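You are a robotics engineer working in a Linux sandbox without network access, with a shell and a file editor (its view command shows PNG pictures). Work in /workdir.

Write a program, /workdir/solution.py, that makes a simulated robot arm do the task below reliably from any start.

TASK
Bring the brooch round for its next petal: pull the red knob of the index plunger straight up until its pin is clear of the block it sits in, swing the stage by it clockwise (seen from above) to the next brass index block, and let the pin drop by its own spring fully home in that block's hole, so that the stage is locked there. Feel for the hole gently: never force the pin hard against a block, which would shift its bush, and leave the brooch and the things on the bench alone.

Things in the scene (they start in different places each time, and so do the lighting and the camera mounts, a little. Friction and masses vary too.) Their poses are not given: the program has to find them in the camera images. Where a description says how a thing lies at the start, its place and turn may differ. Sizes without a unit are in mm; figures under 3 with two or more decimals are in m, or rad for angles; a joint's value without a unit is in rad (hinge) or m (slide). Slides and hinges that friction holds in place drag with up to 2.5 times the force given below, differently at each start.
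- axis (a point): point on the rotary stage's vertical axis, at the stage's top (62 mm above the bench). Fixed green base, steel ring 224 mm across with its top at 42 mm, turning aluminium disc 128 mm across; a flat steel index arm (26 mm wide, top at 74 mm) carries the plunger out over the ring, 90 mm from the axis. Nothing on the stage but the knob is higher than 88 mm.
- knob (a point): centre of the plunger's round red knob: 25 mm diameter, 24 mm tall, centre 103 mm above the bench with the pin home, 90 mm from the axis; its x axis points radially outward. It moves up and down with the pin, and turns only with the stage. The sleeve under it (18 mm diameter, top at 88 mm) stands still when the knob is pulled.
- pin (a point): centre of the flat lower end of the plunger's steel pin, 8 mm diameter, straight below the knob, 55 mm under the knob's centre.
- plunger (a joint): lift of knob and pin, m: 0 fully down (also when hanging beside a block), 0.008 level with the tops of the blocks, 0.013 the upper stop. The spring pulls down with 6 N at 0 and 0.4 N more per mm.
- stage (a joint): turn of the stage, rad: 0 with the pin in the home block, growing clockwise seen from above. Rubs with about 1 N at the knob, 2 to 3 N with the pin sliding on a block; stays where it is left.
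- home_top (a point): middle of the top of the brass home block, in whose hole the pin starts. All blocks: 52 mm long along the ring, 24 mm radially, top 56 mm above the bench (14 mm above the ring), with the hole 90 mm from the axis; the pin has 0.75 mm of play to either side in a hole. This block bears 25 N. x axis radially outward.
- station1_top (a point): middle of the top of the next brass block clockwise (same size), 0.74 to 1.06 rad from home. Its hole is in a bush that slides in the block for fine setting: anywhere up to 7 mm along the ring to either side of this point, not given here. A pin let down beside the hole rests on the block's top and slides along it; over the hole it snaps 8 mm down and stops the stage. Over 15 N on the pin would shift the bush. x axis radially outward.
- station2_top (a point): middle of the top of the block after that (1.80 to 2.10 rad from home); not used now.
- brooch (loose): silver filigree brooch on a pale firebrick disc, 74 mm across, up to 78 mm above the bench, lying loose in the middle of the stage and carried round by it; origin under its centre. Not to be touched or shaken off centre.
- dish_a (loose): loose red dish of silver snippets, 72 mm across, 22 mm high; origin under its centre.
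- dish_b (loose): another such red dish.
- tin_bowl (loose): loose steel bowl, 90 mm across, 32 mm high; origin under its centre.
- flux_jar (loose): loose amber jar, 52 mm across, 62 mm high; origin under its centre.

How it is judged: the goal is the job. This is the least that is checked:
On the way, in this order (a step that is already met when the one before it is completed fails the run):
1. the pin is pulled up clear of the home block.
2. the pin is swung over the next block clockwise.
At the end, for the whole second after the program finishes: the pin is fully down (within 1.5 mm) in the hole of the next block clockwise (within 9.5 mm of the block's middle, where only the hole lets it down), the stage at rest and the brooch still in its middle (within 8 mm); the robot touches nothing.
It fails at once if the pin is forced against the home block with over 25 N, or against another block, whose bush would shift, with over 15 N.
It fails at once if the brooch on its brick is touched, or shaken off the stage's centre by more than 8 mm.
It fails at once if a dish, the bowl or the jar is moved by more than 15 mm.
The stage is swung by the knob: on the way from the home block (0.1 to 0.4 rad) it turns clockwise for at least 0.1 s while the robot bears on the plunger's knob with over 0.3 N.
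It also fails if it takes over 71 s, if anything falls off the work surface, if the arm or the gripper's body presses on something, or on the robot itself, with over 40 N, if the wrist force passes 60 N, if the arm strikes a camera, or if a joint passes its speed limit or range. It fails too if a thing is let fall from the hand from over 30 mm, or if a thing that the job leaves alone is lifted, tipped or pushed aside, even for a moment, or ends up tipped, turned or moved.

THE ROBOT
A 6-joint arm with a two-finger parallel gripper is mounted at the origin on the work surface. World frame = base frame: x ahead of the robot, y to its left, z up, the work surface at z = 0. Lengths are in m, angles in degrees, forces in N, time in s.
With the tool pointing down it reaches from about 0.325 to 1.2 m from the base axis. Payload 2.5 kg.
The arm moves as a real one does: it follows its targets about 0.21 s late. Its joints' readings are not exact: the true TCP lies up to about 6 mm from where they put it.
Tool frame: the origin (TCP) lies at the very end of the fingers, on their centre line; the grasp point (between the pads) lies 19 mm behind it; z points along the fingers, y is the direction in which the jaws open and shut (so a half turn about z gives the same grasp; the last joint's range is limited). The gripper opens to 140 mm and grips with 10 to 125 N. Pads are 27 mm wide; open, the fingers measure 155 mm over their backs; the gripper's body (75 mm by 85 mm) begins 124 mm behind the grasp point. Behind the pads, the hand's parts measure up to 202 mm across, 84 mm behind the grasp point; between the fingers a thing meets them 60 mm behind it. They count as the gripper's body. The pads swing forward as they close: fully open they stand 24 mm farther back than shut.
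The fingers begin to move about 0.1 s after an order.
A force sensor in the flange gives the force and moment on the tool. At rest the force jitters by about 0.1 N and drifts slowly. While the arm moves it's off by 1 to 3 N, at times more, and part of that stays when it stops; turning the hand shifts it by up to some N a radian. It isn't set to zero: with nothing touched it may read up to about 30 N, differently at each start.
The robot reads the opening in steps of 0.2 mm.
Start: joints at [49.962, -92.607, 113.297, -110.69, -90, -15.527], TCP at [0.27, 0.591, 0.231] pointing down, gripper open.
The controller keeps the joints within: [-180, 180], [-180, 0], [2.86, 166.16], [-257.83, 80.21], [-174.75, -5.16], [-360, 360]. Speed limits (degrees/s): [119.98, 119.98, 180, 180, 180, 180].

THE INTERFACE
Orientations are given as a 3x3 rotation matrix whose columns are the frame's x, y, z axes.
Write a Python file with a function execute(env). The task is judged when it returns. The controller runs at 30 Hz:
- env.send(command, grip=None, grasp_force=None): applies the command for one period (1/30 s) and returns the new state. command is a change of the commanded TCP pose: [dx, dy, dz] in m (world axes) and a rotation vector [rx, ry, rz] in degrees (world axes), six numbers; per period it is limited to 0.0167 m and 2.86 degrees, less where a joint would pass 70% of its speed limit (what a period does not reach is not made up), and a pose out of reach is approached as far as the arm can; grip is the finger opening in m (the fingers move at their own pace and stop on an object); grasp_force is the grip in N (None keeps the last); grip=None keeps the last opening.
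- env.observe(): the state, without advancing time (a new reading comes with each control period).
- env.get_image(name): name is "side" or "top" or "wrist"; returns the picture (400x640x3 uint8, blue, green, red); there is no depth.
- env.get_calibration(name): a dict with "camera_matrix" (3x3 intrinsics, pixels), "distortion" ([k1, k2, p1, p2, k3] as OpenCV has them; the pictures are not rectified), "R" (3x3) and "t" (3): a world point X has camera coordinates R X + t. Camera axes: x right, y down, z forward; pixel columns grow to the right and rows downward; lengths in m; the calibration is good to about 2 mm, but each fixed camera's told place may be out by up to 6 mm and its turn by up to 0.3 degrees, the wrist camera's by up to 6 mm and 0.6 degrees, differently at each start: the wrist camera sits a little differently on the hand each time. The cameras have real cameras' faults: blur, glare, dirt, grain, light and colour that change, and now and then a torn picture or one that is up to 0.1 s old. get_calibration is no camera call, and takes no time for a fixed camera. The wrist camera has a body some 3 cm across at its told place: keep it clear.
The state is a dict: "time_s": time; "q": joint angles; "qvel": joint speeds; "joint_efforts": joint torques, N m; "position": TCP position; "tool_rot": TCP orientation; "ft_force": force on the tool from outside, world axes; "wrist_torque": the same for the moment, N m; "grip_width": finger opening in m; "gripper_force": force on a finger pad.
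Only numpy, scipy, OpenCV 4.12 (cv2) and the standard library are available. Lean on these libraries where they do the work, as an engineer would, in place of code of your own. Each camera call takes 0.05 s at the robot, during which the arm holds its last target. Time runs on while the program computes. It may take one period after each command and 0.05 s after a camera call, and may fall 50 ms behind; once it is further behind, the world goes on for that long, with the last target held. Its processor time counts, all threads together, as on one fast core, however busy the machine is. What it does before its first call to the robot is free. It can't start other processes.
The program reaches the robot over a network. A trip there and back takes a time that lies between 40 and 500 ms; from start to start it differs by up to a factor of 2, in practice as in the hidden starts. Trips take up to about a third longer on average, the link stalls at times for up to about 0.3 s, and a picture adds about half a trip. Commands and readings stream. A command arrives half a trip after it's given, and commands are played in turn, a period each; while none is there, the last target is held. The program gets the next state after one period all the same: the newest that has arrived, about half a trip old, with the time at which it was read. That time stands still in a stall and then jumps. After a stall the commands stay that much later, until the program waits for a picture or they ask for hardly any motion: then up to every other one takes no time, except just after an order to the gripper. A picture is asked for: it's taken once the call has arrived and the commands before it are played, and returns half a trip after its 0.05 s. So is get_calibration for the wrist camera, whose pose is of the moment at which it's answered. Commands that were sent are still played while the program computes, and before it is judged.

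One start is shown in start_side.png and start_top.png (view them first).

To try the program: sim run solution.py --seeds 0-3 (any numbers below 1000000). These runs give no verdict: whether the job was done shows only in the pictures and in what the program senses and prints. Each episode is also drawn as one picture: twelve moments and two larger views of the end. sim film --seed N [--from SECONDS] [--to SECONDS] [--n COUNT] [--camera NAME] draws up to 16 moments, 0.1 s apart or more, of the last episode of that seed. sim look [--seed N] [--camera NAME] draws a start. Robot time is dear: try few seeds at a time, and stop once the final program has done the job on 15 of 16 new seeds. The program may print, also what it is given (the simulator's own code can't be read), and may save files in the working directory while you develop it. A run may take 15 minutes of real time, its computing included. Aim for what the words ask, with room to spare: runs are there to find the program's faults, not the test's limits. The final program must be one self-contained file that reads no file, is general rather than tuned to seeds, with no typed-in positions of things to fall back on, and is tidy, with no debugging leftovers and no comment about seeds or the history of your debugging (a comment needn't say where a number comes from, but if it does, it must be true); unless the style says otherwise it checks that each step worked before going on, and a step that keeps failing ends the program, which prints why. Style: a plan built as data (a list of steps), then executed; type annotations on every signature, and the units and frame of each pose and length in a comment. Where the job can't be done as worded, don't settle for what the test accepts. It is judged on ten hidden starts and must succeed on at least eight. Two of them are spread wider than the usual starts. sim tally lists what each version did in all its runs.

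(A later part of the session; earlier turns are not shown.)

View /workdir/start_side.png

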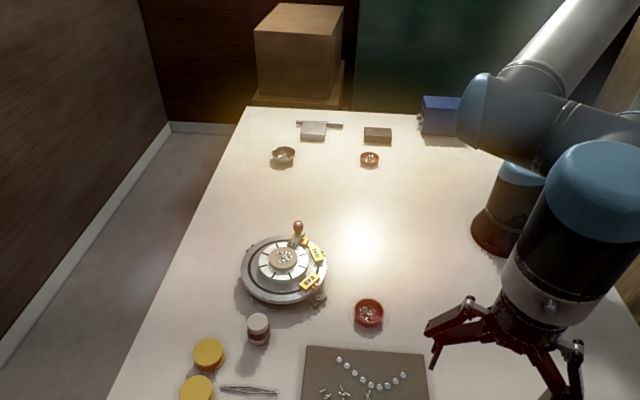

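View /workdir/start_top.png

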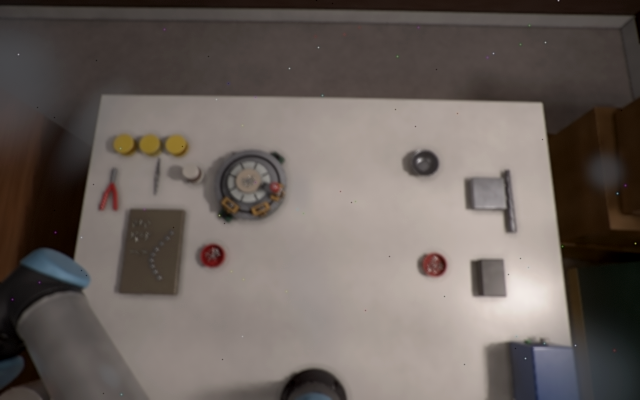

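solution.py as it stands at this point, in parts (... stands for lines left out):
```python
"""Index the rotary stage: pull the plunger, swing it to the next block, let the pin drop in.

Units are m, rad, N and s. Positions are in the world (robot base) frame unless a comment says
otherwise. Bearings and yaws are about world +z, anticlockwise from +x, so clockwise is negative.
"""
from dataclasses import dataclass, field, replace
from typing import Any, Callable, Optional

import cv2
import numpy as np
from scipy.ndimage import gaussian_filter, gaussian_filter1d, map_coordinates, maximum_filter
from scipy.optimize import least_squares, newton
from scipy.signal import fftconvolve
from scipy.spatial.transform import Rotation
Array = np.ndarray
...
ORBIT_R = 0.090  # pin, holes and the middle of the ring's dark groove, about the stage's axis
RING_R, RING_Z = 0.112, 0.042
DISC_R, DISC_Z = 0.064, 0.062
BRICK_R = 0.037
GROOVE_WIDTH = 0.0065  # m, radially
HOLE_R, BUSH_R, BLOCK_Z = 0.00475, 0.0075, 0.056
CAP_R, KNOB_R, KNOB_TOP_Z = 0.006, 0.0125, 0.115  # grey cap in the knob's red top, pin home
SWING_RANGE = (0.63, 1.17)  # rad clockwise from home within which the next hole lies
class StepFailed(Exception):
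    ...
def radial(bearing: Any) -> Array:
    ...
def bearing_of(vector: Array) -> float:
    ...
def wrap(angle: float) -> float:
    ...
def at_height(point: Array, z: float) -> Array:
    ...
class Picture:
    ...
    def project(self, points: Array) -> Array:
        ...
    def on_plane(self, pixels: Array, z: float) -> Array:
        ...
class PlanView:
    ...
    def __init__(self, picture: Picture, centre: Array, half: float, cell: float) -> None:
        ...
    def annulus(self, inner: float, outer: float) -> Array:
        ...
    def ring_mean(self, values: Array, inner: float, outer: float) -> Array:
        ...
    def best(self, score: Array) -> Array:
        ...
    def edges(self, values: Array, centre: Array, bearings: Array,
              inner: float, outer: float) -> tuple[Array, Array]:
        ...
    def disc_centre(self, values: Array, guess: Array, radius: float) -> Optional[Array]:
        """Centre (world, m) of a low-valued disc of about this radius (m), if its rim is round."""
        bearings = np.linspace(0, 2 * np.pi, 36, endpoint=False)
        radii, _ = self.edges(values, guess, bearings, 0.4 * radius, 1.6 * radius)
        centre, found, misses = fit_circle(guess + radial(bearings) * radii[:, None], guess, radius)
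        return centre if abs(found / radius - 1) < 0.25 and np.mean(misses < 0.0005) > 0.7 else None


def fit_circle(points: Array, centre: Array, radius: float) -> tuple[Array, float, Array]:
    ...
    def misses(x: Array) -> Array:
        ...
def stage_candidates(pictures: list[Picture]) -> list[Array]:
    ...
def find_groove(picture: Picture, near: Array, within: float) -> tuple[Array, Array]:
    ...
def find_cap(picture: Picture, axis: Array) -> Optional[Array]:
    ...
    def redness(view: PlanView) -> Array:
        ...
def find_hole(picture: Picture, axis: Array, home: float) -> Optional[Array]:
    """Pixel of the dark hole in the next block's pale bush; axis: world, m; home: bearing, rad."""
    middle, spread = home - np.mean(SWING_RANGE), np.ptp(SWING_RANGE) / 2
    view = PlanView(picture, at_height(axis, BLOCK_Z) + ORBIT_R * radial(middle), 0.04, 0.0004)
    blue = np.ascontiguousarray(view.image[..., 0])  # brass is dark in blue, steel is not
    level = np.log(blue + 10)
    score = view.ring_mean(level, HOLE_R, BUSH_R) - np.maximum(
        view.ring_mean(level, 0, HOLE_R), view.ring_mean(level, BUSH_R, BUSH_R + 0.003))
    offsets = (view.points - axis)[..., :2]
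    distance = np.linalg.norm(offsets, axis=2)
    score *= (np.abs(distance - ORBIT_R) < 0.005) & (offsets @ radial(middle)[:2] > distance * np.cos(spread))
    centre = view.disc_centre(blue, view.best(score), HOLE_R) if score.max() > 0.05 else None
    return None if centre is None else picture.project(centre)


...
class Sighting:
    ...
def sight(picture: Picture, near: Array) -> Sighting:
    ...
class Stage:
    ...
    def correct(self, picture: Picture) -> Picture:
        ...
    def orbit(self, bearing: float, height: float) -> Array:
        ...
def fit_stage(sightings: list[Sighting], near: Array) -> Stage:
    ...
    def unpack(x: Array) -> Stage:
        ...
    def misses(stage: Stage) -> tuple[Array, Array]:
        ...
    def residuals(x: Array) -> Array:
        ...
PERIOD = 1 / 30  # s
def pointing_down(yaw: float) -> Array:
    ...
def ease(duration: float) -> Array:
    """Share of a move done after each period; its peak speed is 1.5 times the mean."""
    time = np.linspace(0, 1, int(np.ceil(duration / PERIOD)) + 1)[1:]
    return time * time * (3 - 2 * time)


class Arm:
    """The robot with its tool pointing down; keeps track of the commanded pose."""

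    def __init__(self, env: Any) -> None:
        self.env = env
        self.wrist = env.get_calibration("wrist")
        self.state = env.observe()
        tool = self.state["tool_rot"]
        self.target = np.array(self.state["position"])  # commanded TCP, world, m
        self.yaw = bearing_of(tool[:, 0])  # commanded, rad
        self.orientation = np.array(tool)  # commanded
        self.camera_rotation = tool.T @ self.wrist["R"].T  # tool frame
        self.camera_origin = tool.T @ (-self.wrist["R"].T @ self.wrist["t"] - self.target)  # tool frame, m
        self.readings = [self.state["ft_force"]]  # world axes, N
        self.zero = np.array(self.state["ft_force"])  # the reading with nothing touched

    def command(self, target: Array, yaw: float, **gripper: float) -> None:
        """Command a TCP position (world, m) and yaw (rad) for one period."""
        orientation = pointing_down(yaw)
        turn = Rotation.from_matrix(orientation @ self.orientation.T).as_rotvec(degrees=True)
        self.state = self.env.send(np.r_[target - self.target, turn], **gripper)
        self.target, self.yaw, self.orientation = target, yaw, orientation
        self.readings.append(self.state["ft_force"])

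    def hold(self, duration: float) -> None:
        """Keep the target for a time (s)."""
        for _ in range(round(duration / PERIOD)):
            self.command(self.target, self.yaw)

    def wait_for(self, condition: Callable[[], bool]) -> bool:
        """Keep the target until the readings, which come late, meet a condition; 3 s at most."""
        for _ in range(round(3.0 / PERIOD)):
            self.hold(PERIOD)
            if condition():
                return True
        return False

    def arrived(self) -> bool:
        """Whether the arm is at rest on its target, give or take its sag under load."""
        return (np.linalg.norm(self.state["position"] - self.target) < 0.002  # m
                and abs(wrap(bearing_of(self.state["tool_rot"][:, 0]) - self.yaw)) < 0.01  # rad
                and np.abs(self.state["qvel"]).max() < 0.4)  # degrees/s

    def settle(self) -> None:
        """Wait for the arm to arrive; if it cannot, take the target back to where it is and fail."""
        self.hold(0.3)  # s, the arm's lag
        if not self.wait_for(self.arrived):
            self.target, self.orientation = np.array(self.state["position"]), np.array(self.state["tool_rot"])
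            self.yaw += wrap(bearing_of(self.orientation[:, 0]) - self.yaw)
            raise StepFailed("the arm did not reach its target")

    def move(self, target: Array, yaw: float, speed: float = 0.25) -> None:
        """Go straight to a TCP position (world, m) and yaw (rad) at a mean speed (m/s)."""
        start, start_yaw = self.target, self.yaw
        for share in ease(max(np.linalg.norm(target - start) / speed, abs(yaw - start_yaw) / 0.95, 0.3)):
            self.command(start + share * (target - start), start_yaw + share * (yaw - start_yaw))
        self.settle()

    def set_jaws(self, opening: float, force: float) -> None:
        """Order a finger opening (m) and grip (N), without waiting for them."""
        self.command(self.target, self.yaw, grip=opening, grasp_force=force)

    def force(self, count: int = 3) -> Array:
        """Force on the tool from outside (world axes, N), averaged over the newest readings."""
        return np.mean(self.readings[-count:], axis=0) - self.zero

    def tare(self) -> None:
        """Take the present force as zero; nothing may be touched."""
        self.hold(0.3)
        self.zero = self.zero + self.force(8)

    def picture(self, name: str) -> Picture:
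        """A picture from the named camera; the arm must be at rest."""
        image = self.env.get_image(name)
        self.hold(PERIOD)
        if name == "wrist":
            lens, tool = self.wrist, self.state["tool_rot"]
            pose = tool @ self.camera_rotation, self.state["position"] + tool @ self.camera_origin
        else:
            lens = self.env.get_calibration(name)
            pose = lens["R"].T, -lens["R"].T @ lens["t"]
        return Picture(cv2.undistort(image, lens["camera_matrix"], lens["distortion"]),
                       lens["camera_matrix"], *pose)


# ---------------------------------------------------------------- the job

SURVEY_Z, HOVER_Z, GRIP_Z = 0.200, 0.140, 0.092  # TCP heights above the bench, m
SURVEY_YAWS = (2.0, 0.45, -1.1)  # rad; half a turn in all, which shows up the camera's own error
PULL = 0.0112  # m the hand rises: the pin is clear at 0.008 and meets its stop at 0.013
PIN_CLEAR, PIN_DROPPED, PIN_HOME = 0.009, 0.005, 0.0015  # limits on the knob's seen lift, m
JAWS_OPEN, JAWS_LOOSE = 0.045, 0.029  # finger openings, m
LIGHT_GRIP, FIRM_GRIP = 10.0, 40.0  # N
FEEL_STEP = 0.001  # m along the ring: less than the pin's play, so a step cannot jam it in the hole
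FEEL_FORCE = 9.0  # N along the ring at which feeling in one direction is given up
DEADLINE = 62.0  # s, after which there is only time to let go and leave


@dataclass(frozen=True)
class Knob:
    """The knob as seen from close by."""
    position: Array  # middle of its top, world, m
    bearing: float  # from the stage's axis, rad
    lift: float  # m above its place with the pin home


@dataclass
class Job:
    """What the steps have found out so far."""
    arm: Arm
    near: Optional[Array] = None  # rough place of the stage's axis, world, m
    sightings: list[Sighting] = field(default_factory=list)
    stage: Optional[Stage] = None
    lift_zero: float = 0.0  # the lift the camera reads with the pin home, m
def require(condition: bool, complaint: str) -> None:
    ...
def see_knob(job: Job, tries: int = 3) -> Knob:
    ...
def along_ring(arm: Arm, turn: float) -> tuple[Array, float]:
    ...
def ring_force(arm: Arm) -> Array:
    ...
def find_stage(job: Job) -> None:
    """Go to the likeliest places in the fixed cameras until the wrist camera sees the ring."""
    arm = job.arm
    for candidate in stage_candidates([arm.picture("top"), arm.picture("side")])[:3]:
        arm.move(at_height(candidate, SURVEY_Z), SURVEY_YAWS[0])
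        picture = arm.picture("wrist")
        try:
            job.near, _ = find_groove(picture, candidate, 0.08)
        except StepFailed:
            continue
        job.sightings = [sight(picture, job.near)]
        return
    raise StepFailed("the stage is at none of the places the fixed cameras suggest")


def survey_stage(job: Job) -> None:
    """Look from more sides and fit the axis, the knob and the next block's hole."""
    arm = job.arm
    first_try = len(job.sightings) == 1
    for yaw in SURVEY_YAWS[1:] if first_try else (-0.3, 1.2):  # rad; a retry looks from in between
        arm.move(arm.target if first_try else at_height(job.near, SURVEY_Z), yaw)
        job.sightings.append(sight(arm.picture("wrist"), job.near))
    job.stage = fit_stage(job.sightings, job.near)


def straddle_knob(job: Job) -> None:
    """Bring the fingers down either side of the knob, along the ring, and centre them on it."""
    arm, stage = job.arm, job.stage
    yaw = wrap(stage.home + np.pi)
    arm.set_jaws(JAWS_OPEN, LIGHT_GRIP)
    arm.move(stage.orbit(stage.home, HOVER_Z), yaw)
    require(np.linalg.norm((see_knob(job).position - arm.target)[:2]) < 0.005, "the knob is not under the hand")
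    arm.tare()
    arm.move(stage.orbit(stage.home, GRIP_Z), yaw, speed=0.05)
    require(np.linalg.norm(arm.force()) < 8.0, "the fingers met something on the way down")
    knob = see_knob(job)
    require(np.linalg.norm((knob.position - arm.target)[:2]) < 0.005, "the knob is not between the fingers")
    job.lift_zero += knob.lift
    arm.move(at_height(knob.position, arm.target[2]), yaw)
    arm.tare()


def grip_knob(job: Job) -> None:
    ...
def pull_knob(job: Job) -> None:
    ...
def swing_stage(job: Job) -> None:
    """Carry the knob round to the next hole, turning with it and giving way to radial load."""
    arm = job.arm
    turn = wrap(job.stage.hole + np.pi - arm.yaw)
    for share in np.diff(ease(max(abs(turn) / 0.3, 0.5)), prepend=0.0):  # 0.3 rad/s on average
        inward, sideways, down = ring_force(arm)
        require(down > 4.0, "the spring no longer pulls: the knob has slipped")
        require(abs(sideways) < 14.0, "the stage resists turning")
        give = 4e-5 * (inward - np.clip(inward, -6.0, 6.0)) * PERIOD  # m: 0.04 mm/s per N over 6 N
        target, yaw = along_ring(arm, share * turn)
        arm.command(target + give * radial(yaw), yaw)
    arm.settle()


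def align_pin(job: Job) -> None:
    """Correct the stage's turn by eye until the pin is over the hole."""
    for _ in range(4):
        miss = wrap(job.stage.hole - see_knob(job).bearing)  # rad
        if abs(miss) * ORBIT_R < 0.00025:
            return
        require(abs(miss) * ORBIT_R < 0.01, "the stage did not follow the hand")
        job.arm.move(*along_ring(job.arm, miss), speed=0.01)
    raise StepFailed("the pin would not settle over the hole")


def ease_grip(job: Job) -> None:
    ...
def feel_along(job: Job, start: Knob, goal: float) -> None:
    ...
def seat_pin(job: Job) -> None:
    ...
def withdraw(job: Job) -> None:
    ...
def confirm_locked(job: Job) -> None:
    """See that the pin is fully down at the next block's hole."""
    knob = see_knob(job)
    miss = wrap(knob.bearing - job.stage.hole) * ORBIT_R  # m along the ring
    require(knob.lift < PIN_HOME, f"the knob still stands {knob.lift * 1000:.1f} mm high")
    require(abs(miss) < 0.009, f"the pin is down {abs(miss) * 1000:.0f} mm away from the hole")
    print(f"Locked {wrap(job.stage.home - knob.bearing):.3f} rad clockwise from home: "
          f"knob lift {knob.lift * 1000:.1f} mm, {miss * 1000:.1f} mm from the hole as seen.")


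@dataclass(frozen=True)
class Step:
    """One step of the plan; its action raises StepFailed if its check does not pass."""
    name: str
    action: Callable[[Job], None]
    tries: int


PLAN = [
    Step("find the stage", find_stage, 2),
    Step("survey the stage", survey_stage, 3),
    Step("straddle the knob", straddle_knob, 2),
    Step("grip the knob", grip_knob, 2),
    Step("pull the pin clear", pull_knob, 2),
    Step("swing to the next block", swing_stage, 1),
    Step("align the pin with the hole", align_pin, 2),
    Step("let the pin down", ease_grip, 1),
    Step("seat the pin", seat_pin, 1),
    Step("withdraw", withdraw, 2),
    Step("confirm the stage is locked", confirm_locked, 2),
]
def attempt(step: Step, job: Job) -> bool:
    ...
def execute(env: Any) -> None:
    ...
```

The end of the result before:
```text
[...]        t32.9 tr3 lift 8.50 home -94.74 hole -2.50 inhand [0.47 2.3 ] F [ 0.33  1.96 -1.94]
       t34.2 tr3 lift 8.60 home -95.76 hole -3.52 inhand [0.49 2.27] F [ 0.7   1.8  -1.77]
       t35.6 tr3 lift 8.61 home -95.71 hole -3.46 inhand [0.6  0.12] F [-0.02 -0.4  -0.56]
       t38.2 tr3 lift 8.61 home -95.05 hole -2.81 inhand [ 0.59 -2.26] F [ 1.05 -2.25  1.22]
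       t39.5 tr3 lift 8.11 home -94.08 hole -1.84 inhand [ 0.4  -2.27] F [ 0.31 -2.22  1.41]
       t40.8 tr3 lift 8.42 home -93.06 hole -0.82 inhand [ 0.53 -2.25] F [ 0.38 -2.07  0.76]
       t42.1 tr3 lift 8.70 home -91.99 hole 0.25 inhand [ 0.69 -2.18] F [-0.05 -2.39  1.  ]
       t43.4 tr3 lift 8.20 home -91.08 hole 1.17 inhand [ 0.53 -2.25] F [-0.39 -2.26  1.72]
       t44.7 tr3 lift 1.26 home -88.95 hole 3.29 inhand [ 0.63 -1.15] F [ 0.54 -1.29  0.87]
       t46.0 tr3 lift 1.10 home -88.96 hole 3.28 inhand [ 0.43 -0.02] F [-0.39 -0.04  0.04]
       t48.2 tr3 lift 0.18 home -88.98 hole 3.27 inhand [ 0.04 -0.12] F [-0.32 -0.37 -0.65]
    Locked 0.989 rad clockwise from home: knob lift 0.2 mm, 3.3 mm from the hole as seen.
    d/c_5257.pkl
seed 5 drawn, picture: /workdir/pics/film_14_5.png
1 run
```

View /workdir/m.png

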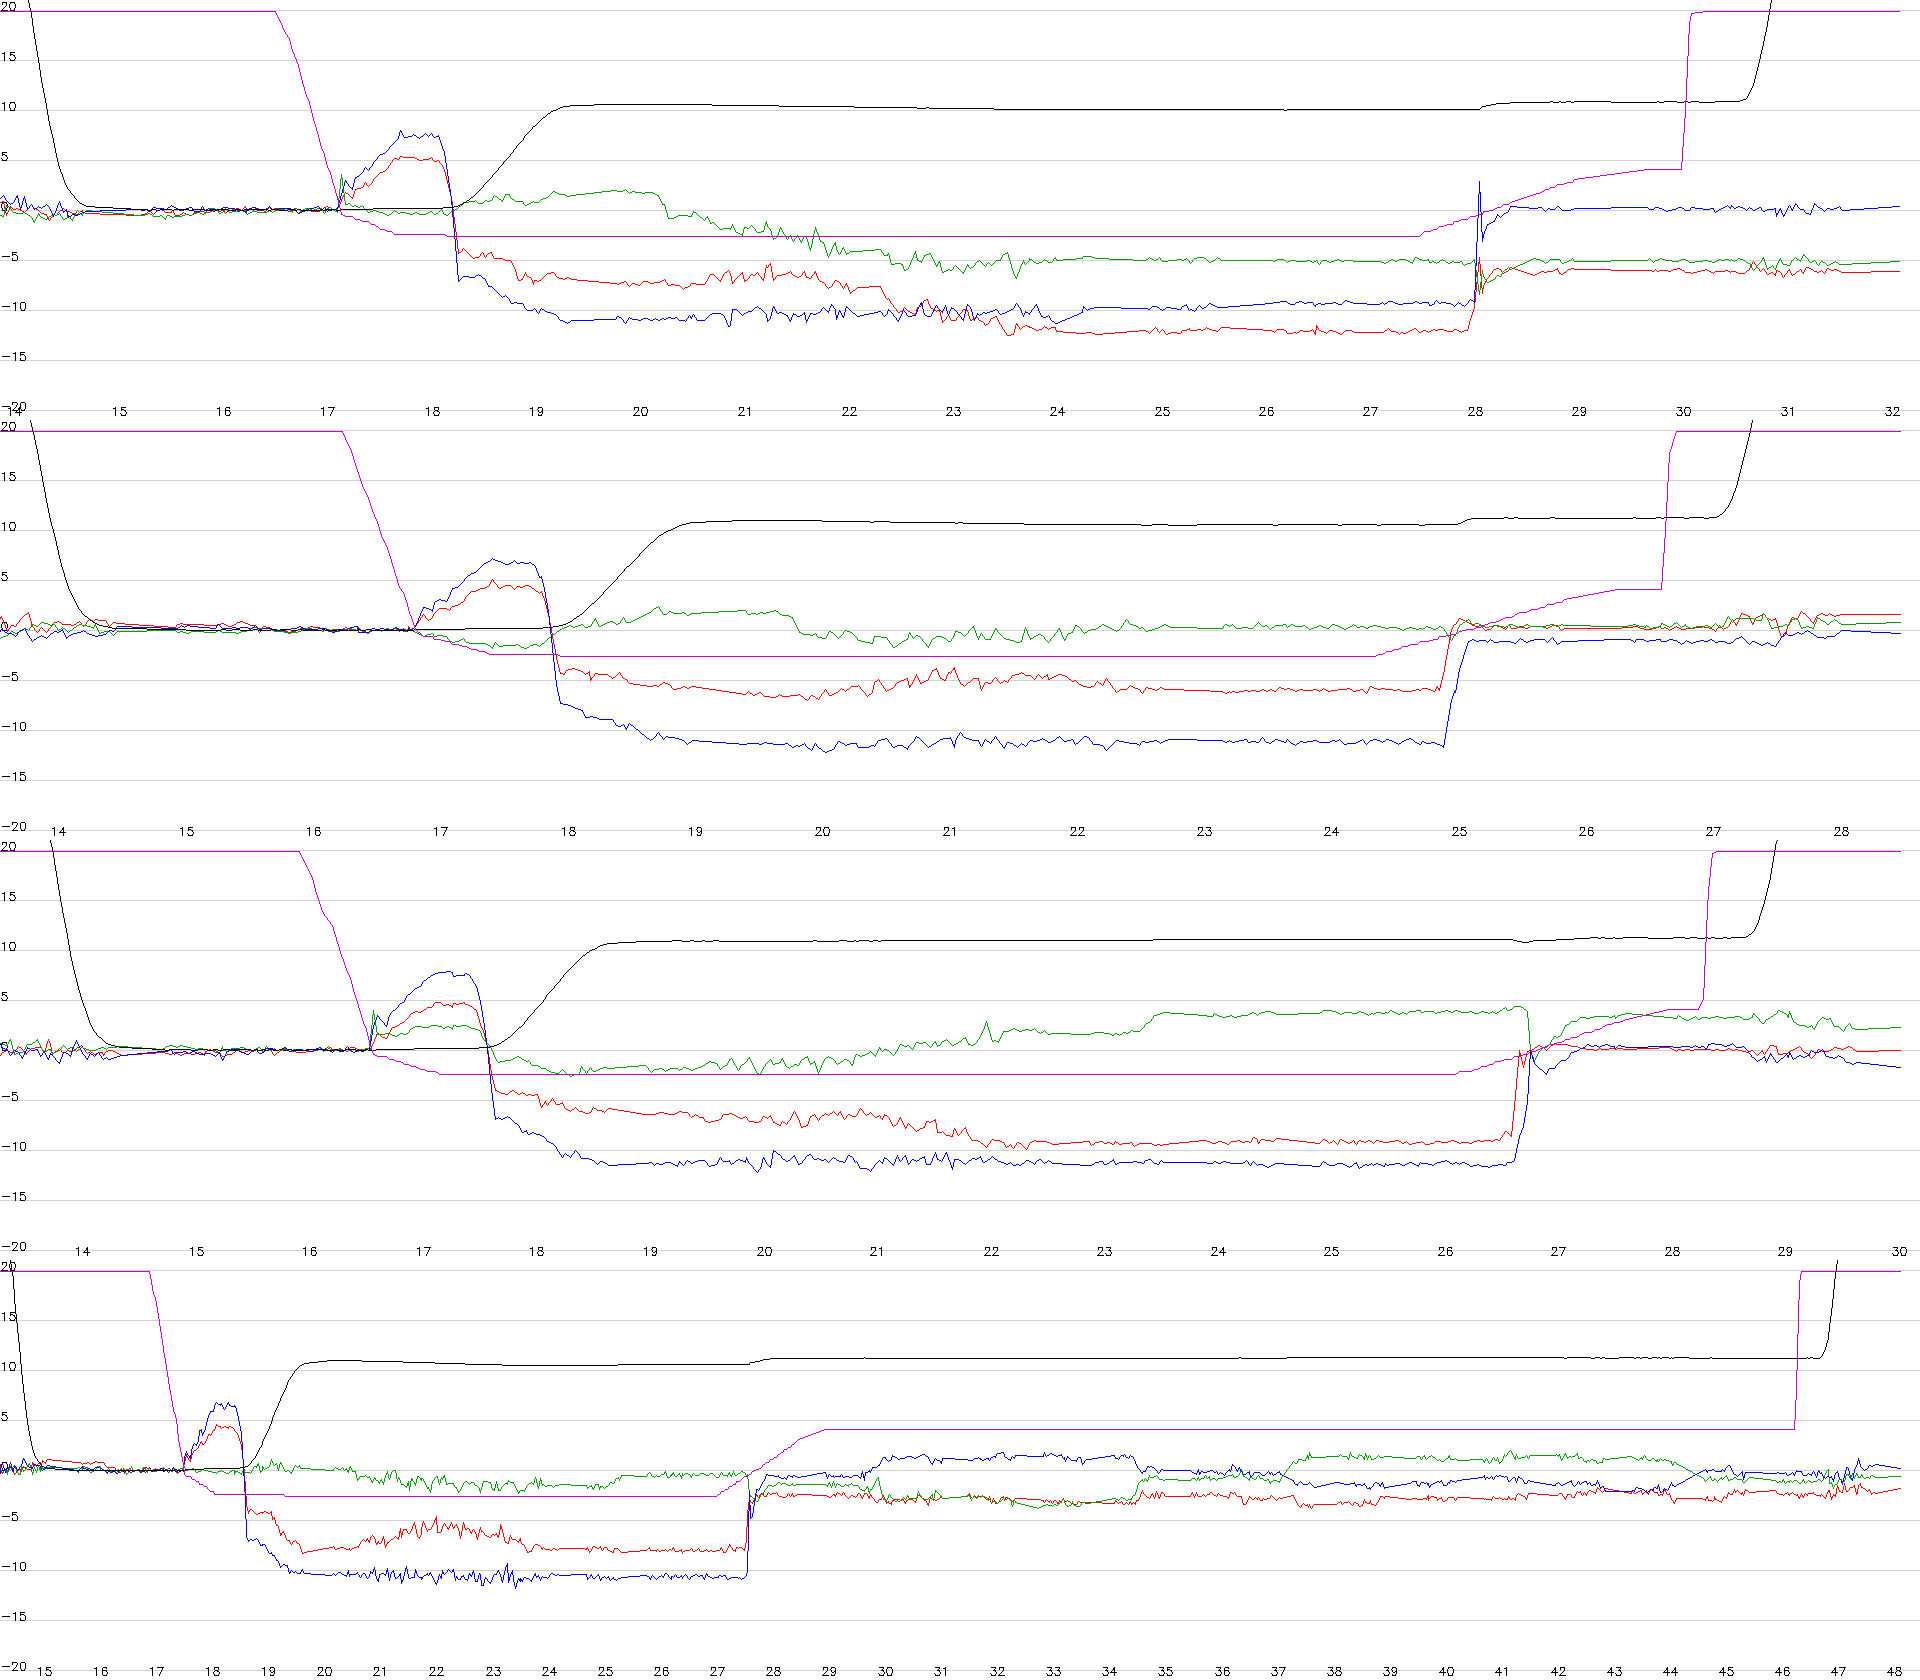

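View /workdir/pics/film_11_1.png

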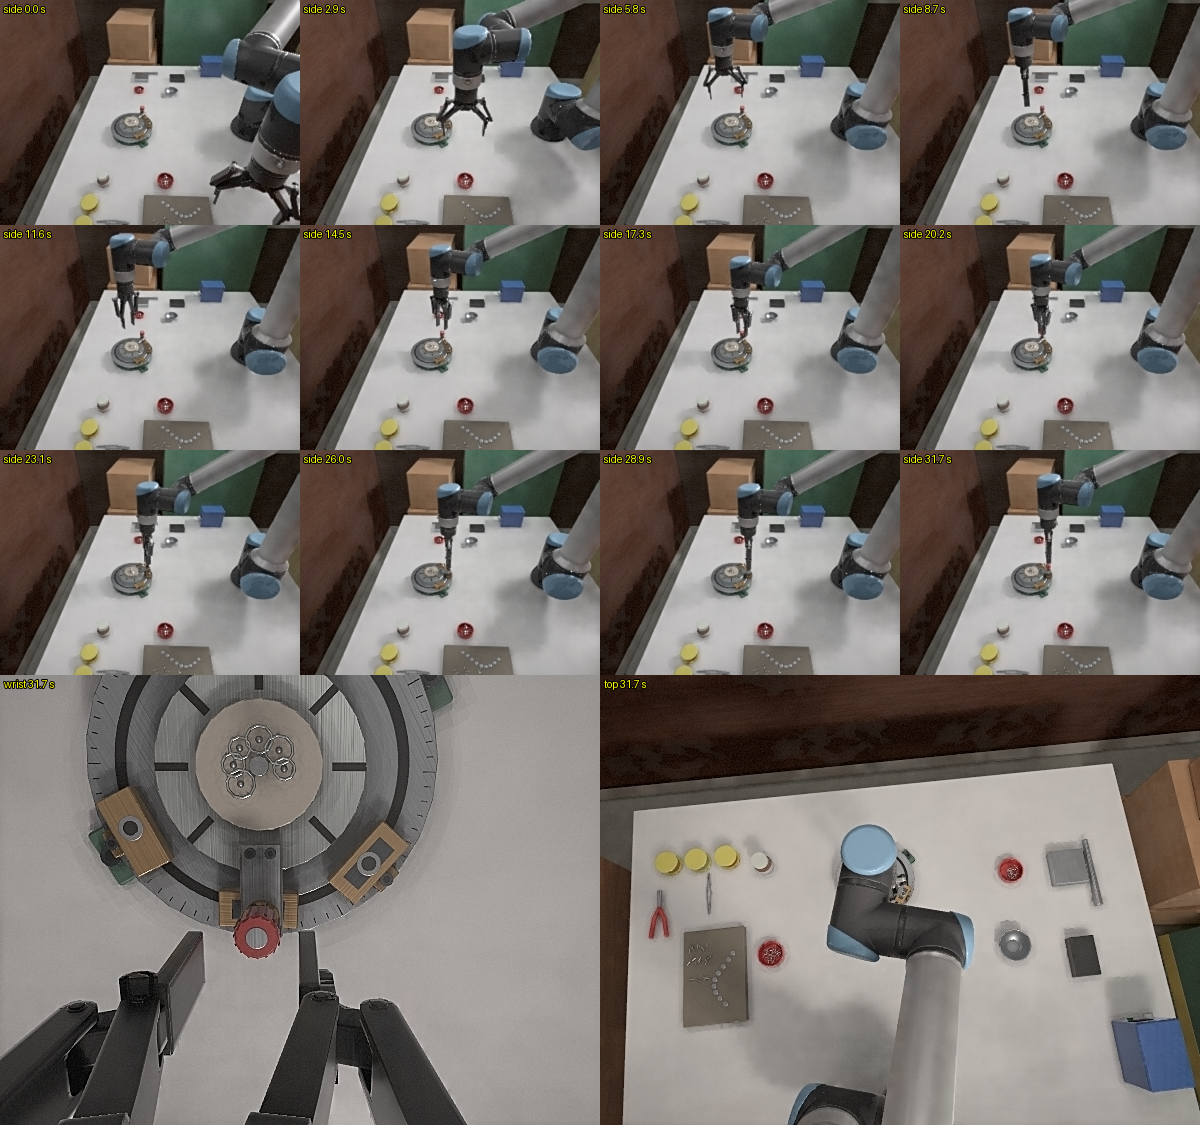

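```bash
cd /workdir; python3 - <<'E'
s=open('job.py').read()
def rp(a,b):
    global s
    assert a in s,a
    s=s.replace(a,b)
rp('''        job.sightings = [sight(picture''','''        if np.linalg.norm((job.near - candidate)[:2]) > 0.025:  # m: too far off to stay in view
            arm.move(at_height(job.near, SURVEY_Z), arm.yaw)
            picture = arm.picture("wrist")
        job.sightings = [sight(picture''')
rp('''    first_try = len(job.sightings) == 1
    for yaw in SURVEY_YAWS[1:] if first_try else (-0.3, 1.2):  # rad; a retry looks from in between
        arm.move(arm.target if first_try else at_height(job.near, SURVEY_Z), yaw)
''','''    for yaw in islice(job.survey_yaws, 2):
        arm.move(arm.target, yaw)
''')
rp('Look from more sides','Look from two more sides')
rp('SURVEY_YAWS[0]','FIRST_YAW')
rp('''SURVEY_YAWS = (2.0, 0.45, -1.1)  # rad; half a turn in all, which shows up the camera's own error
''','''FIRST_YAW = 2.0  # rad, of the first look at the stage
SURVEY_YAWS = (0.45, -1.1, -0.5, 1.2, 1.6, -0.1)  # rad; turning the hand shows up the camera's error
''')
rp('''    stage: Optional[Stage] = None
''','''    survey_yaws: Iterator[float] = field(default_factory=lambda: iter(SURVEY_YAWS))  # not yet used, rad
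    stage: Optional[Stage] = None
''')
rp('''    turn = wrap(job.stage.hole + np.pi - arm.yaw)
''','''    arm.settle()
    require(see_knob(job).lift > PIN_CLEAR, "the pin is not clear of the blocks")
    turn = wrap(job.stage.hole + np.pi - arm.yaw)  # rad
''')
rp('down > 4.0','down > 3.0');rp('< 14.0','< 16.0');rp('swing_stage, 1','swing_stage, 3');rp('< 0.00025:','< 0.0004:  # m')
rp('''    require(np.linalg.norm((see_knob(job).position - arm.target)[:2]) < 0.005, "the knob is not under the hand")''','''    require(see_knob(job).is_over(arm.target), "the knob is not under the hand")''')
rp('np.linalg.norm((knob.position - arm.target)[:2]) < 0.005','knob.is_over(arm.target)')
rp('''with the pin home


@dataclass
class Job''','''with the pin home

    def is_over(self, point: Array) -> bool:
        """Whether the knob is within 5 mm of the vertical through a world point (m)."""
        return np.linalg.norm((self.position - point)[:2]) < 0.005


@dataclass
class Job''')
s=s.replace('is_over','in_line_with')
open('job.py','w').write(s)
s=open('vis.py').read()
rp('from typing import Any, Callable, Optional','from itertools import islice\nfrom typing import Any, Callable, Iterator, Optional')
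open('vis.py','w').write(s)
E
cat vis.py arm.py job.py > solution.py
cat > st.py <<'E'
import glob,pickle,types
from solution import *
rng=np.random.default_rng(0)
def blob(s):
    y,x=np.mgrid[:400,:640];c=rng.uniform([180,50],[420,280]);return np.exp(-((x-c[0])**2+(y-c[1])**2)/2/s/s)[...,None]
A={'none':lambda i:i,'blur1.5':lambda i:cv2.GaussianBlur(i,(0,0),1.5),'blur2.2':lambda i:cv2.GaussianBlur(i,(0,0),2.2),'noise':lambda i:i+rng.normal(0,7,i.shape),'dark':lambda i:i*.45+rng.normal(0,2,i.shape),'bright':lambda i:i*1.6,'veil':lambda i:i*.6+110,'glare':lambda i:i+blob(90)*[90,120,140],'dirt':lambda i:i+(90-i)*blob(35)*.75,'warm':lambda i:i*[.7,.95,1.2],'cold':lambda i:i*[1.25,1,.75]}
for n,a in A.items():
  out=[]
  for f in sorted(glob.glob('d/c_*'))[:12]:
    D=pickle.load(open(f,'rb'));c=D['C']['wrist'];o=D['o'];T=o['tool_rot'];Rc=T.T@c['R'].T;pc=T.T@(-c['R'].T@c['t']-o['position']);P=[];S=[]
    for nm,im,i in D['I']:
        if nm=='wrist':
            s=D['L'][i][2];P.append((Picture(np.clip(a(im.astype('f4')),0,255).astype('u1'),c['camera_matrix'],s['tool_rot']@Rc,s['position']+s['tool_rot']@pc),s['position']))
    for p,x in P:
        if x[2]>.19:
            try:S.append(sight(p,x))
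            except StepFailed: pass
    tag='%d%d%d'%(len(S),sum(s.cap is not None for s in S),sum(s.hole is not None for s in S))
    try: st=fit_stage(S,P[0][1])
    except StepFailed as e: out.append(tag+' FAIL');continue
    bad='';l=9
    for p,x in P:
        if x[2]<.19:
            try:l=see_knob(Job(types.SimpleNamespace(picture=lambda n:p),stage=st),1).lift
            except StepFailed as e: bad+='r' if 'ring' in str(e) else 'k'
    out.append('%s %.1f %.1f %s'%(tag,(st.home-st.hole)*90,l*1e3,bad))
  print('%8s'%n,' | '.join('%-17s'%x for x in out))
E
python3 st.py
```

```text
    none 333 101.8 -0.4    | 333 87.9 -0.9     | 333 76.5 -1.6     | 333 87.7 -1.4     | 333 74.0 -0.7     | 333 92.9 -0.6     | 333 79.0 -1.3    
 blur1.5 333 101.6 0.1     | 333 87.7 -0.6     | 333 76.6 -1.6     | 333 87.7 -1.1     | 333 74.0 -0.9     | 333 92.8 -0.4     | 333 78.9 -1.2    
 blur2.2 332 101.5 0.4     | 331 FAIL          | 332 76.6 -1.6     | 331 FAIL          | 331 FAIL          | 332 92.7 0.2      | 331 FAIL         
   noise 333 101.7 -0.4    | 333 87.8 -0.1 k   | 332 76.5 -1.9     | 331 FAIL          | 333 74.0 -0.8     | 333 92.8 -0.3     | 333 78.9 -1.3    
    dark 333 101.7 -0.0    | 333 87.7 -0.5     | 333 76.4 -1.6     | 333 87.9 -0.8     | 333 74.1 -1.2     | 333 92.9 -0.9     | 333 78.9 -1.4    
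  bright 333 101.7 0.0     | 333 87.8 -0.9     | 333 76.5 -1.7     | 333 87.7 -1.4     | 333 74.1 -0.7     | 333 92.9 -0.8     | 333 79.0 -1.7    
    veil 333 101.8 -0.4    | 333 87.8 -0.8     | 333 76.5 -1.7     | 333 87.7 -1.4     | 333 74.1 -0.7     | 333 92.9 -0.7     | 333 79.0 -1.4    
   glare 333 101.7 0.1     | 333 87.8 -0.9     | 333 76.5 -1.5     | 333 87.7 -1.5     | 333 74.1 -1.0     | 333 92.9 -0.6     | 333 79.0 -1.9    
    dirt 333 101.7 -0.3    | 333 87.9 -0.9     | 333 76.5 -1.4     | 333 87.7 -1.4     | 333 74.1 -0.7     | 333 92.9 -0.7     | 333 79.0 -1.5    
    warm 333 101.8 -0.4    | 333 87.8 -1.0     | 333 76.5 -1.8     | 333 87.7 -1.4     | 333 74.1 -0.8     | 333 92.9 -0.6     | 333 79.0 -1.5    
    cold 333 101.8 -0.3    | 333 87.8 -0.7     | 333 76.5 -1.4     | 333 87.8 -1.6     | 333 74.0 -0.6     | 333 92.9 -0.6     | 333 78.9 -1.2
```

```bash
cd /workdir; python3 - <<'E'
s=open('vis.py').read()
def rp(a,b):
    global s
    assert a in s,a
    s=s.replace(a,b)
rp('''    score = view.ring_mean(level, HOLE_R, BUSH_R) - np.maximum(
        view.ring_mean(level, 0, HOLE_R), view.ring_mean(level, BUSH_R, BUSH_R + 0.003))
''','''    rim = view.ring_mean(level, HOLE_R, BUSH_R)
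    inside = view.ring_mean(level, 0, 0.75 * HOLE_R)
    outside = view.ring_mean(level, 1.15 * BUSH_R, 1.5 * BUSH_R)
    score = np.sqrt(np.maximum(rim - inside, 0) * np.maximum(rim - outside, 0))
''')
rp('np.mean(misses < 0.0005) > 0.7','np.mean(misses < 0.0007) > 0.65')
open('vis.py','w').write(s)
E
cat vis.py arm.py job.py > solution.py; python3 st.py
```

```text
    none 333 101.8 -0.4    | 333 87.9 -0.9     | 333 76.5 -1.6     | 333 87.8 -1.6     | 333 74.1 -0.7     | 333 92.9 -0.6     | 333 79.0 -1.3    
 blur1.5 333 101.6 0.1     | 333 87.7 -0.6     | 333 76.6 -1.6     | 333 87.7 -1.1     | 333 74.0 -0.9     | 333 92.8 -0.4     | 333 78.9 -1.2    
 blur2.2 332 101.5 0.4     | 331 FAIL          | 332 76.6 -1.6     | 331 FAIL          | 331 FAIL          | 332 92.7 0.2      | 331 FAIL         
   noise 333 101.7 -0.4    | 333 87.9 -0.0     | 333 76.5 -1.7     | 332 87.8 -1.3     | 333 74.0 -0.8     | 333 92.8 -0.3     | 333 78.9 -1.3    
    dark 333 101.7 -0.0    | 333 87.7 -0.4     | 333 76.4 -1.6     | 333 88.0 -1.0     | 333 74.1 -1.2     | 333 92.9 -0.9     | 333 78.9 -1.4    
  bright 333 101.7 0.0     | 333 87.8 -0.8     | 333 76.5 -1.7     | 333 87.8 -1.5     | 333 74.1 -0.7     | 333 92.9 -0.7     | 333 79.0 -1.7    
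    veil 333 101.8 -0.4    | 333 87.8 -0.8     | 333 76.5 -1.7     | 333 87.8 -1.5     | 333 74.1 -0.8     | 333 92.9 -0.7     | 333 79.0 -1.4    
   glare 333 101.7 0.1     | 333 87.8 -0.9     | 333 76.5 -1.5     | 333 87.8 -1.7     | 333 74.1 -1.0     | 333 92.9 -0.6     | 333 79.0 -1.9    
    dirt 333 101.7 -0.3    | 333 87.8 -0.9     | 333 76.5 -1.4     | 333 87.7 -1.5     | 333 74.1 -0.7     | 333 92.9 -0.7     | 333 79.0 -1.5    
    warm 333 101.8 -0.4    | 333 87.8 -1.0     | 333 76.5 -1.8     | 333 87.7 -1.5     | 333 74.1 -0.8     | 333 92.9 -0.6     | 333 79.0 -1.5    
    cold 333 101.8 -0.2    | 333 87.8 -0.7     | 333 76.5 -1.4     | 333 87.8 -1.6     | 333 74.0 -0.6     | 333 92.9 -0.6     | 333 78.9 -1.2
```

```bash
cd /workdir; python3 - <<'E'
import ast,re
s=open('solution.py').read();t=ast.parse(s)
for n in ast.walk(t):
    if isinstance(n,ast.FunctionDef):
        if n.returns is None or any(a.annotation is None and a.arg!='self' for a in n.args.args): print('unannotated',n.name)
print('unused',[w for w in set(re.findall(r'\b[A-Z_]{4,}\b',s)+re.findall(r'def (\w+)',s)) if len(re.findall(r'\b'+w+r'\b',s))==1], len(s.splitlines()),max(map(len,s.splitlines())))
E
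sim run solution.py --seeds 100-107
```

```text
unused ['execute', 'WARP_INVERSE_MAP', 'INTER_LINEAR', 'MORPH_BLACKHAT', 'BORDER_REPLICATE'] 651 110
seed 100: ran (31.32 s, 0.18 s of it while the program computed)
  peaks (forces smoothed over 0.04 s; joint_speed as a share of its limit): {'wrist_N': 12.9, 'joint_speed': 0.46}
  printed:
    Locked 0.900 rad clockwise from home: knob lift -0.5 mm, -0.6 mm from the hole as seen.
seed 101: ran (33.08 s, 0.21 s of it while the program computed)
  peaks (forces smoothed over 0.04 s; joint_speed as a share of its limit): {'wrist_N': 13.36, 'joint_speed': 0.49}
  printed:
    Locked 0.849 rad clockwise from home: knob lift -1.5 mm, -0.3 mm from the hole as seen.
seed 102: ran (33.13 s, 0.19 s of it while the program computed)
  peaks (forces smoothed over 0.04 s; joint_speed as a share of its limit): {'wrist_N': 13.48, 'joint_speed': 0.48}
  printed:
    Locked 0.885 rad clockwise from home: knob lift -1.9 mm, 0.0 mm from the hole as seen.
seed 103: ran (32.54 s, 0.19 s of it while the program computed)
  peaks (forces smoothed over 0.04 s; joint_speed as a share of its limit): {'wrist_N': 11.82, 'joint_speed': 0.48}
  printed:
    Locked 0.874 rad clockwise from home: knob lift -1.0 mm, -0.3 mm from the hole as seen.
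seed 104: ran (29.56 s, 0.21 s of it while the program computed)
  peaks (forces smoothed over 0.04 s; joint_speed as a share of its limit): {'wrist_N': 13.53, 'joint_speed': 0.45}
  printed:
    Locked 0.883 rad clockwise from home: knob lift -0.3 mm, -0.5 mm from the hole as seen.
seed 105: ran (30.12 s, 0.21 s of it while the program computed)
  peaks (forces smoothed over 0.04 s; joint_speed as a share of its limit): {'wrist_N': 14.25, 'joint_speed': 0.45}
  printed:
    Locked 0.791 rad clockwise from home: knob lift -0.8 mm, -0.4 mm from the hole as seen.
seed 106: ran (33.54 s, 0.13 s of it while the program computed)
  peaks (forces smoothed over 0.04 s; joint_speed as a share of its limit): {'wrist_N': 12.92, 'joint_speed': 0.45}
  printed:
    Locked 1.116 rad clockwise from home: knob lift 0.5 mm, -0.4 mm from the hole as seen.
seed 107: ran (33.26 s, 0.12 s of it while the program computed)
  peaks (forces smoothed over 0.04 s; joint_speed as a share of its limit): {'wrist_N': 13.56, 'joint_speed': 0.48}
  printed:
    Locked 1.026 rad clockwise from home: knob lift -1.6 mm, -0.3 mm from the hole as seen.
seed 100 drawn, picture: /workdir/pics/film_22_100.png
seed 101 drawn, picture: /workdir/pics/film_22_101.png
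seed 102 drawn, picture: /workdir/pics/film_22_102.png
seed 103 drawn, picture: /workdir/pics/film_22_103.png
seed 104 drawn, picture: /workdir/pics/film_22_104.png
seed 105 drawn, picture: /workdir/pics/film_22_105.png
seed 106 drawn, picture: /workdir/pics/film_22_106.png
seed 107 drawn, picture: /workdir/pics/film_22_107.png
8 run
```

```bash
cd /workdir; ls pics | grep -c '_10[89]\|_11[0-5]' || sim run solution.py --seeds 108-115; sim tally; python3 -c "
import cv2,numpy as np,glob
I=[cv2.resize(cv2.imread(glob.glob(f'pics/film_*_{s}.png')[0])[675:],None,fx=.54,fy=.54,interpolation=3) for s in range(100,116)]
I+=[I[0]*0]*2
cv2.imwrite('m.png',np.vstack([np.hstack(I[i:i+3]) for i in range(0,18,3)]))"
```

View /workdir/m.png

```text
0
seed 108: ran (31.42 s, 0.17 s of it while the program computed)
  peaks (forces smoothed over 0.04 s; joint_speed as a share of its limit): {'wrist_N': 13.2, 'joint_speed': 0.44}
  printed:
    Locked 0.959 rad clockwise from home: knob lift 0.2 mm, -0.5 mm from the hole as seen.
seed 109: ran (30.06 s, 0.19 s of it while the program computed)
  peaks (forces smoothed over 0.04 s; joint_speed as a share of its limit): {'wrist_N': 13.08, 'joint_speed': 0.44}
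  printed:
    Locked 0.892 rad clockwise from home: knob lift -0.1 mm, -0.5 mm from the hole as seen.
seed 110: ran (29.67 s, 0.19 s of it while the program computed)
  peaks (forces smoothed over 0.04 s; joint_speed as a share of its limit): {'wrist_N': 12.44, 'joint_speed': 0.47}
  printed:
    Locked 0.930 rad clockwise from home: knob lift -0.5 mm, -0.3 mm from the hole as seen.
seed 111: ran (32.78 s, 0.18 s of it while the program computed)
  peaks (forces smoothed over 0.04 s; joint_speed as a share of its limit): {'wrist_N': 13.29, 'joint_speed': 0.48}
  printed:
    Locked 0.775 rad clockwise from home: knob lift -1.1 mm, -0.2 mm from the hole as seen.
seed 112: ran (31.66 s, 0.15 s of it while the program computed)
  peaks (forces smoothed over 0.04 s; joint_speed as a share of its limit): {'wrist_N': 13.9, 'joint_speed': 0.44}
  printed:
    Locked 0.861 rad clockwise from home: knob lift -0.5 mm, -0.1 mm from the hole as seen.
seed 113: ran (31.22 s, 0.17 s of it while the program computed)
  peaks (forces smoothed over 0.04 s; joint_speed as a share of its limit): {'wrist_N': 12.71, 'joint_speed': 0.48}
  printed:
    Locked 0.809 rad clockwise from home: knob lift -1.1 mm, -0.4 mm from the hole as seen.
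seed 114: ran (36.44 s, 0.12 s of it while the program computed)
  peaks (forces smoothed over 0.04 s; joint_speed as a share of its limit): {'wrist_N': 12.48, 'joint_speed': 0.47}
  printed:
    Locked 1.062 rad clockwise from home: knob lift -0.4 mm, -0.3 mm from the hole as seen.
seed 115: ran (34.11 s, 0.17 s of it while the program computed)
  peaks (forces smoothed over 0.04 s; joint_speed as a share of its limit): {'wrist_N': 11.92, 'joint_speed': 0.48}
  printed:
    Locked 1.046 rad clockwise from home: knob lift -1.0 mm, -0.2 mm from the hole as seen.
seed 108 drawn, picture: /workdir/pics/film_30_108.png
seed 109 drawn, picture: /workdir/pics/film_30_109.png
seed 110 drawn, picture: /workdir/pics/film_30_110.png
seed 111 drawn, picture: /workdir/pics/film_30_111.png
seed 112 drawn, picture: /workdir/pics/film_30_112.png
seed 113 drawn, picture: /workdir/pics/film_30_113.png
seed 114 drawn, picture: /workdir/pics/film_30_114.png
seed 115 drawn, picture: /workdir/pics/film_30_115.png
8 run
version 1, p0.py: 1 runs, on seeds 0; peak wrist force 0 N, highest fall 0 mm, largest shift of a thing to be left alone 0 mm
version 2, p1.py: 4 runs, on seeds 0-1,4,11; peak wrist force 1 N, highest fall 0 mm, largest shift of a thing to be left alone 0 mm
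version 3, x.py: 2 runs, on seeds 0-1; peak wrist force 20 N, highest fall 0 mm, largest shift of a thing to be left alone 0 mm
version 4, x.py: 4 runs, on seeds 0-3; peak wrist force 13 N, highest fall 0 mm, largest shift of a thing to be left alone 0 mm
version 5, x.py: 1 runs, on seeds 11; peak wrist force 13 N, highest fall 0 mm, largest shift of a thing to be left alone 0 mm
version 6, x.py: 1 runs, on seeds 4; peak wrist force 14 N, highest fall 0 mm, largest shift of a thing to be left alone 0 mm
version 7, x.py: 1 runs, on seeds 5; peak wrist force 13 N, highest fall 0 mm, largest shift of a thing to be left alone 0 mm
version 8, solution.py as it stands: 16 runs, on seeds 100-115; peak wrist force 14 N, highest fall 0 mm, largest shift of a thing to be left alone 0 mm
```

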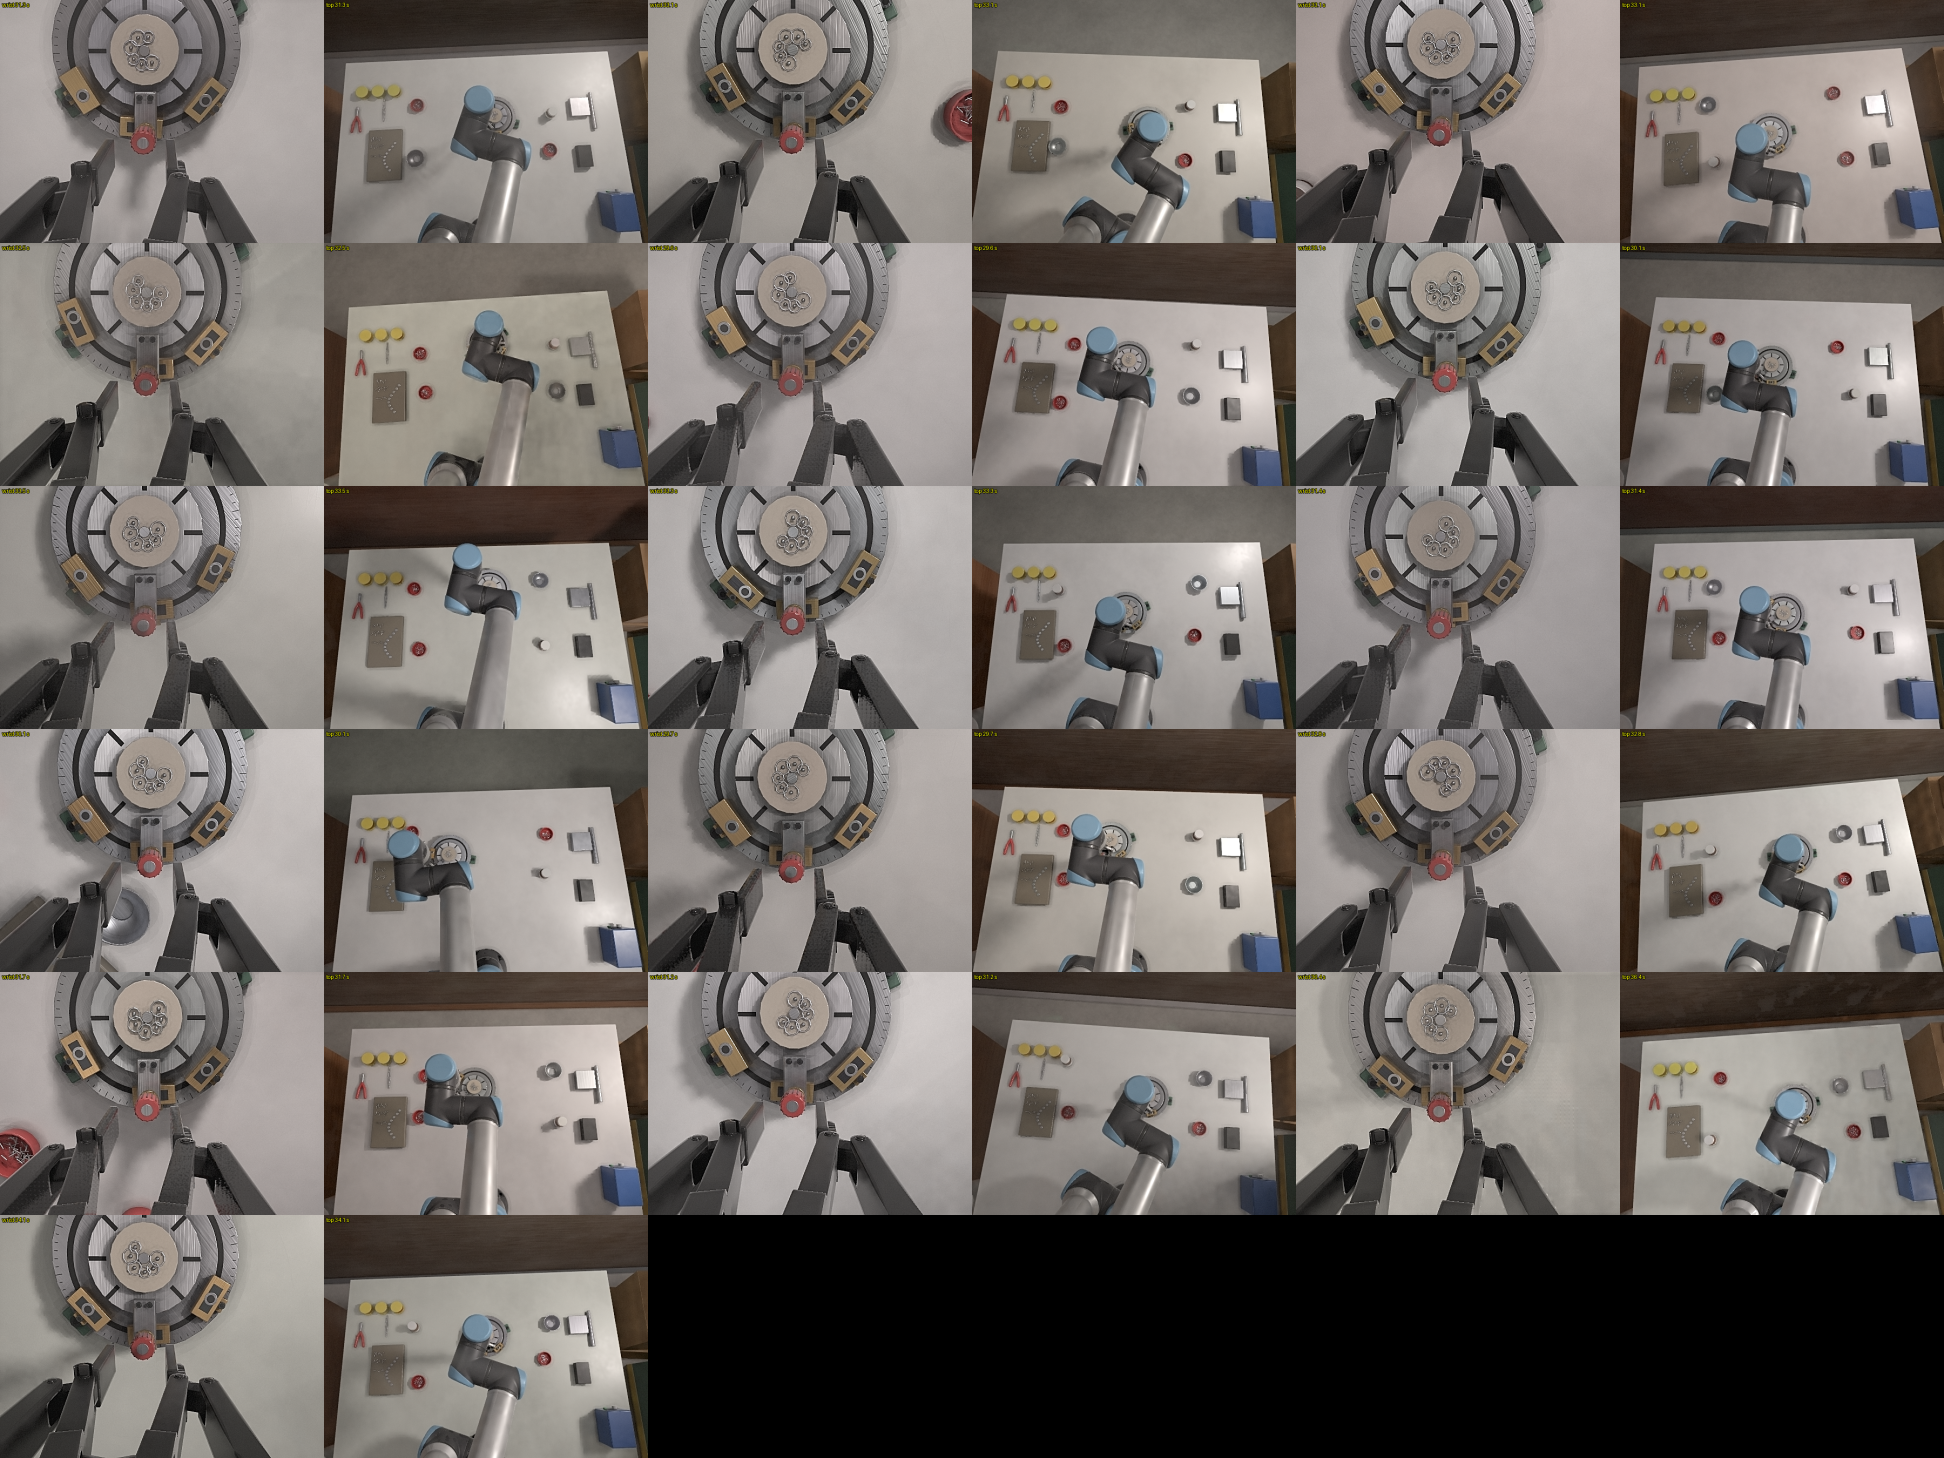

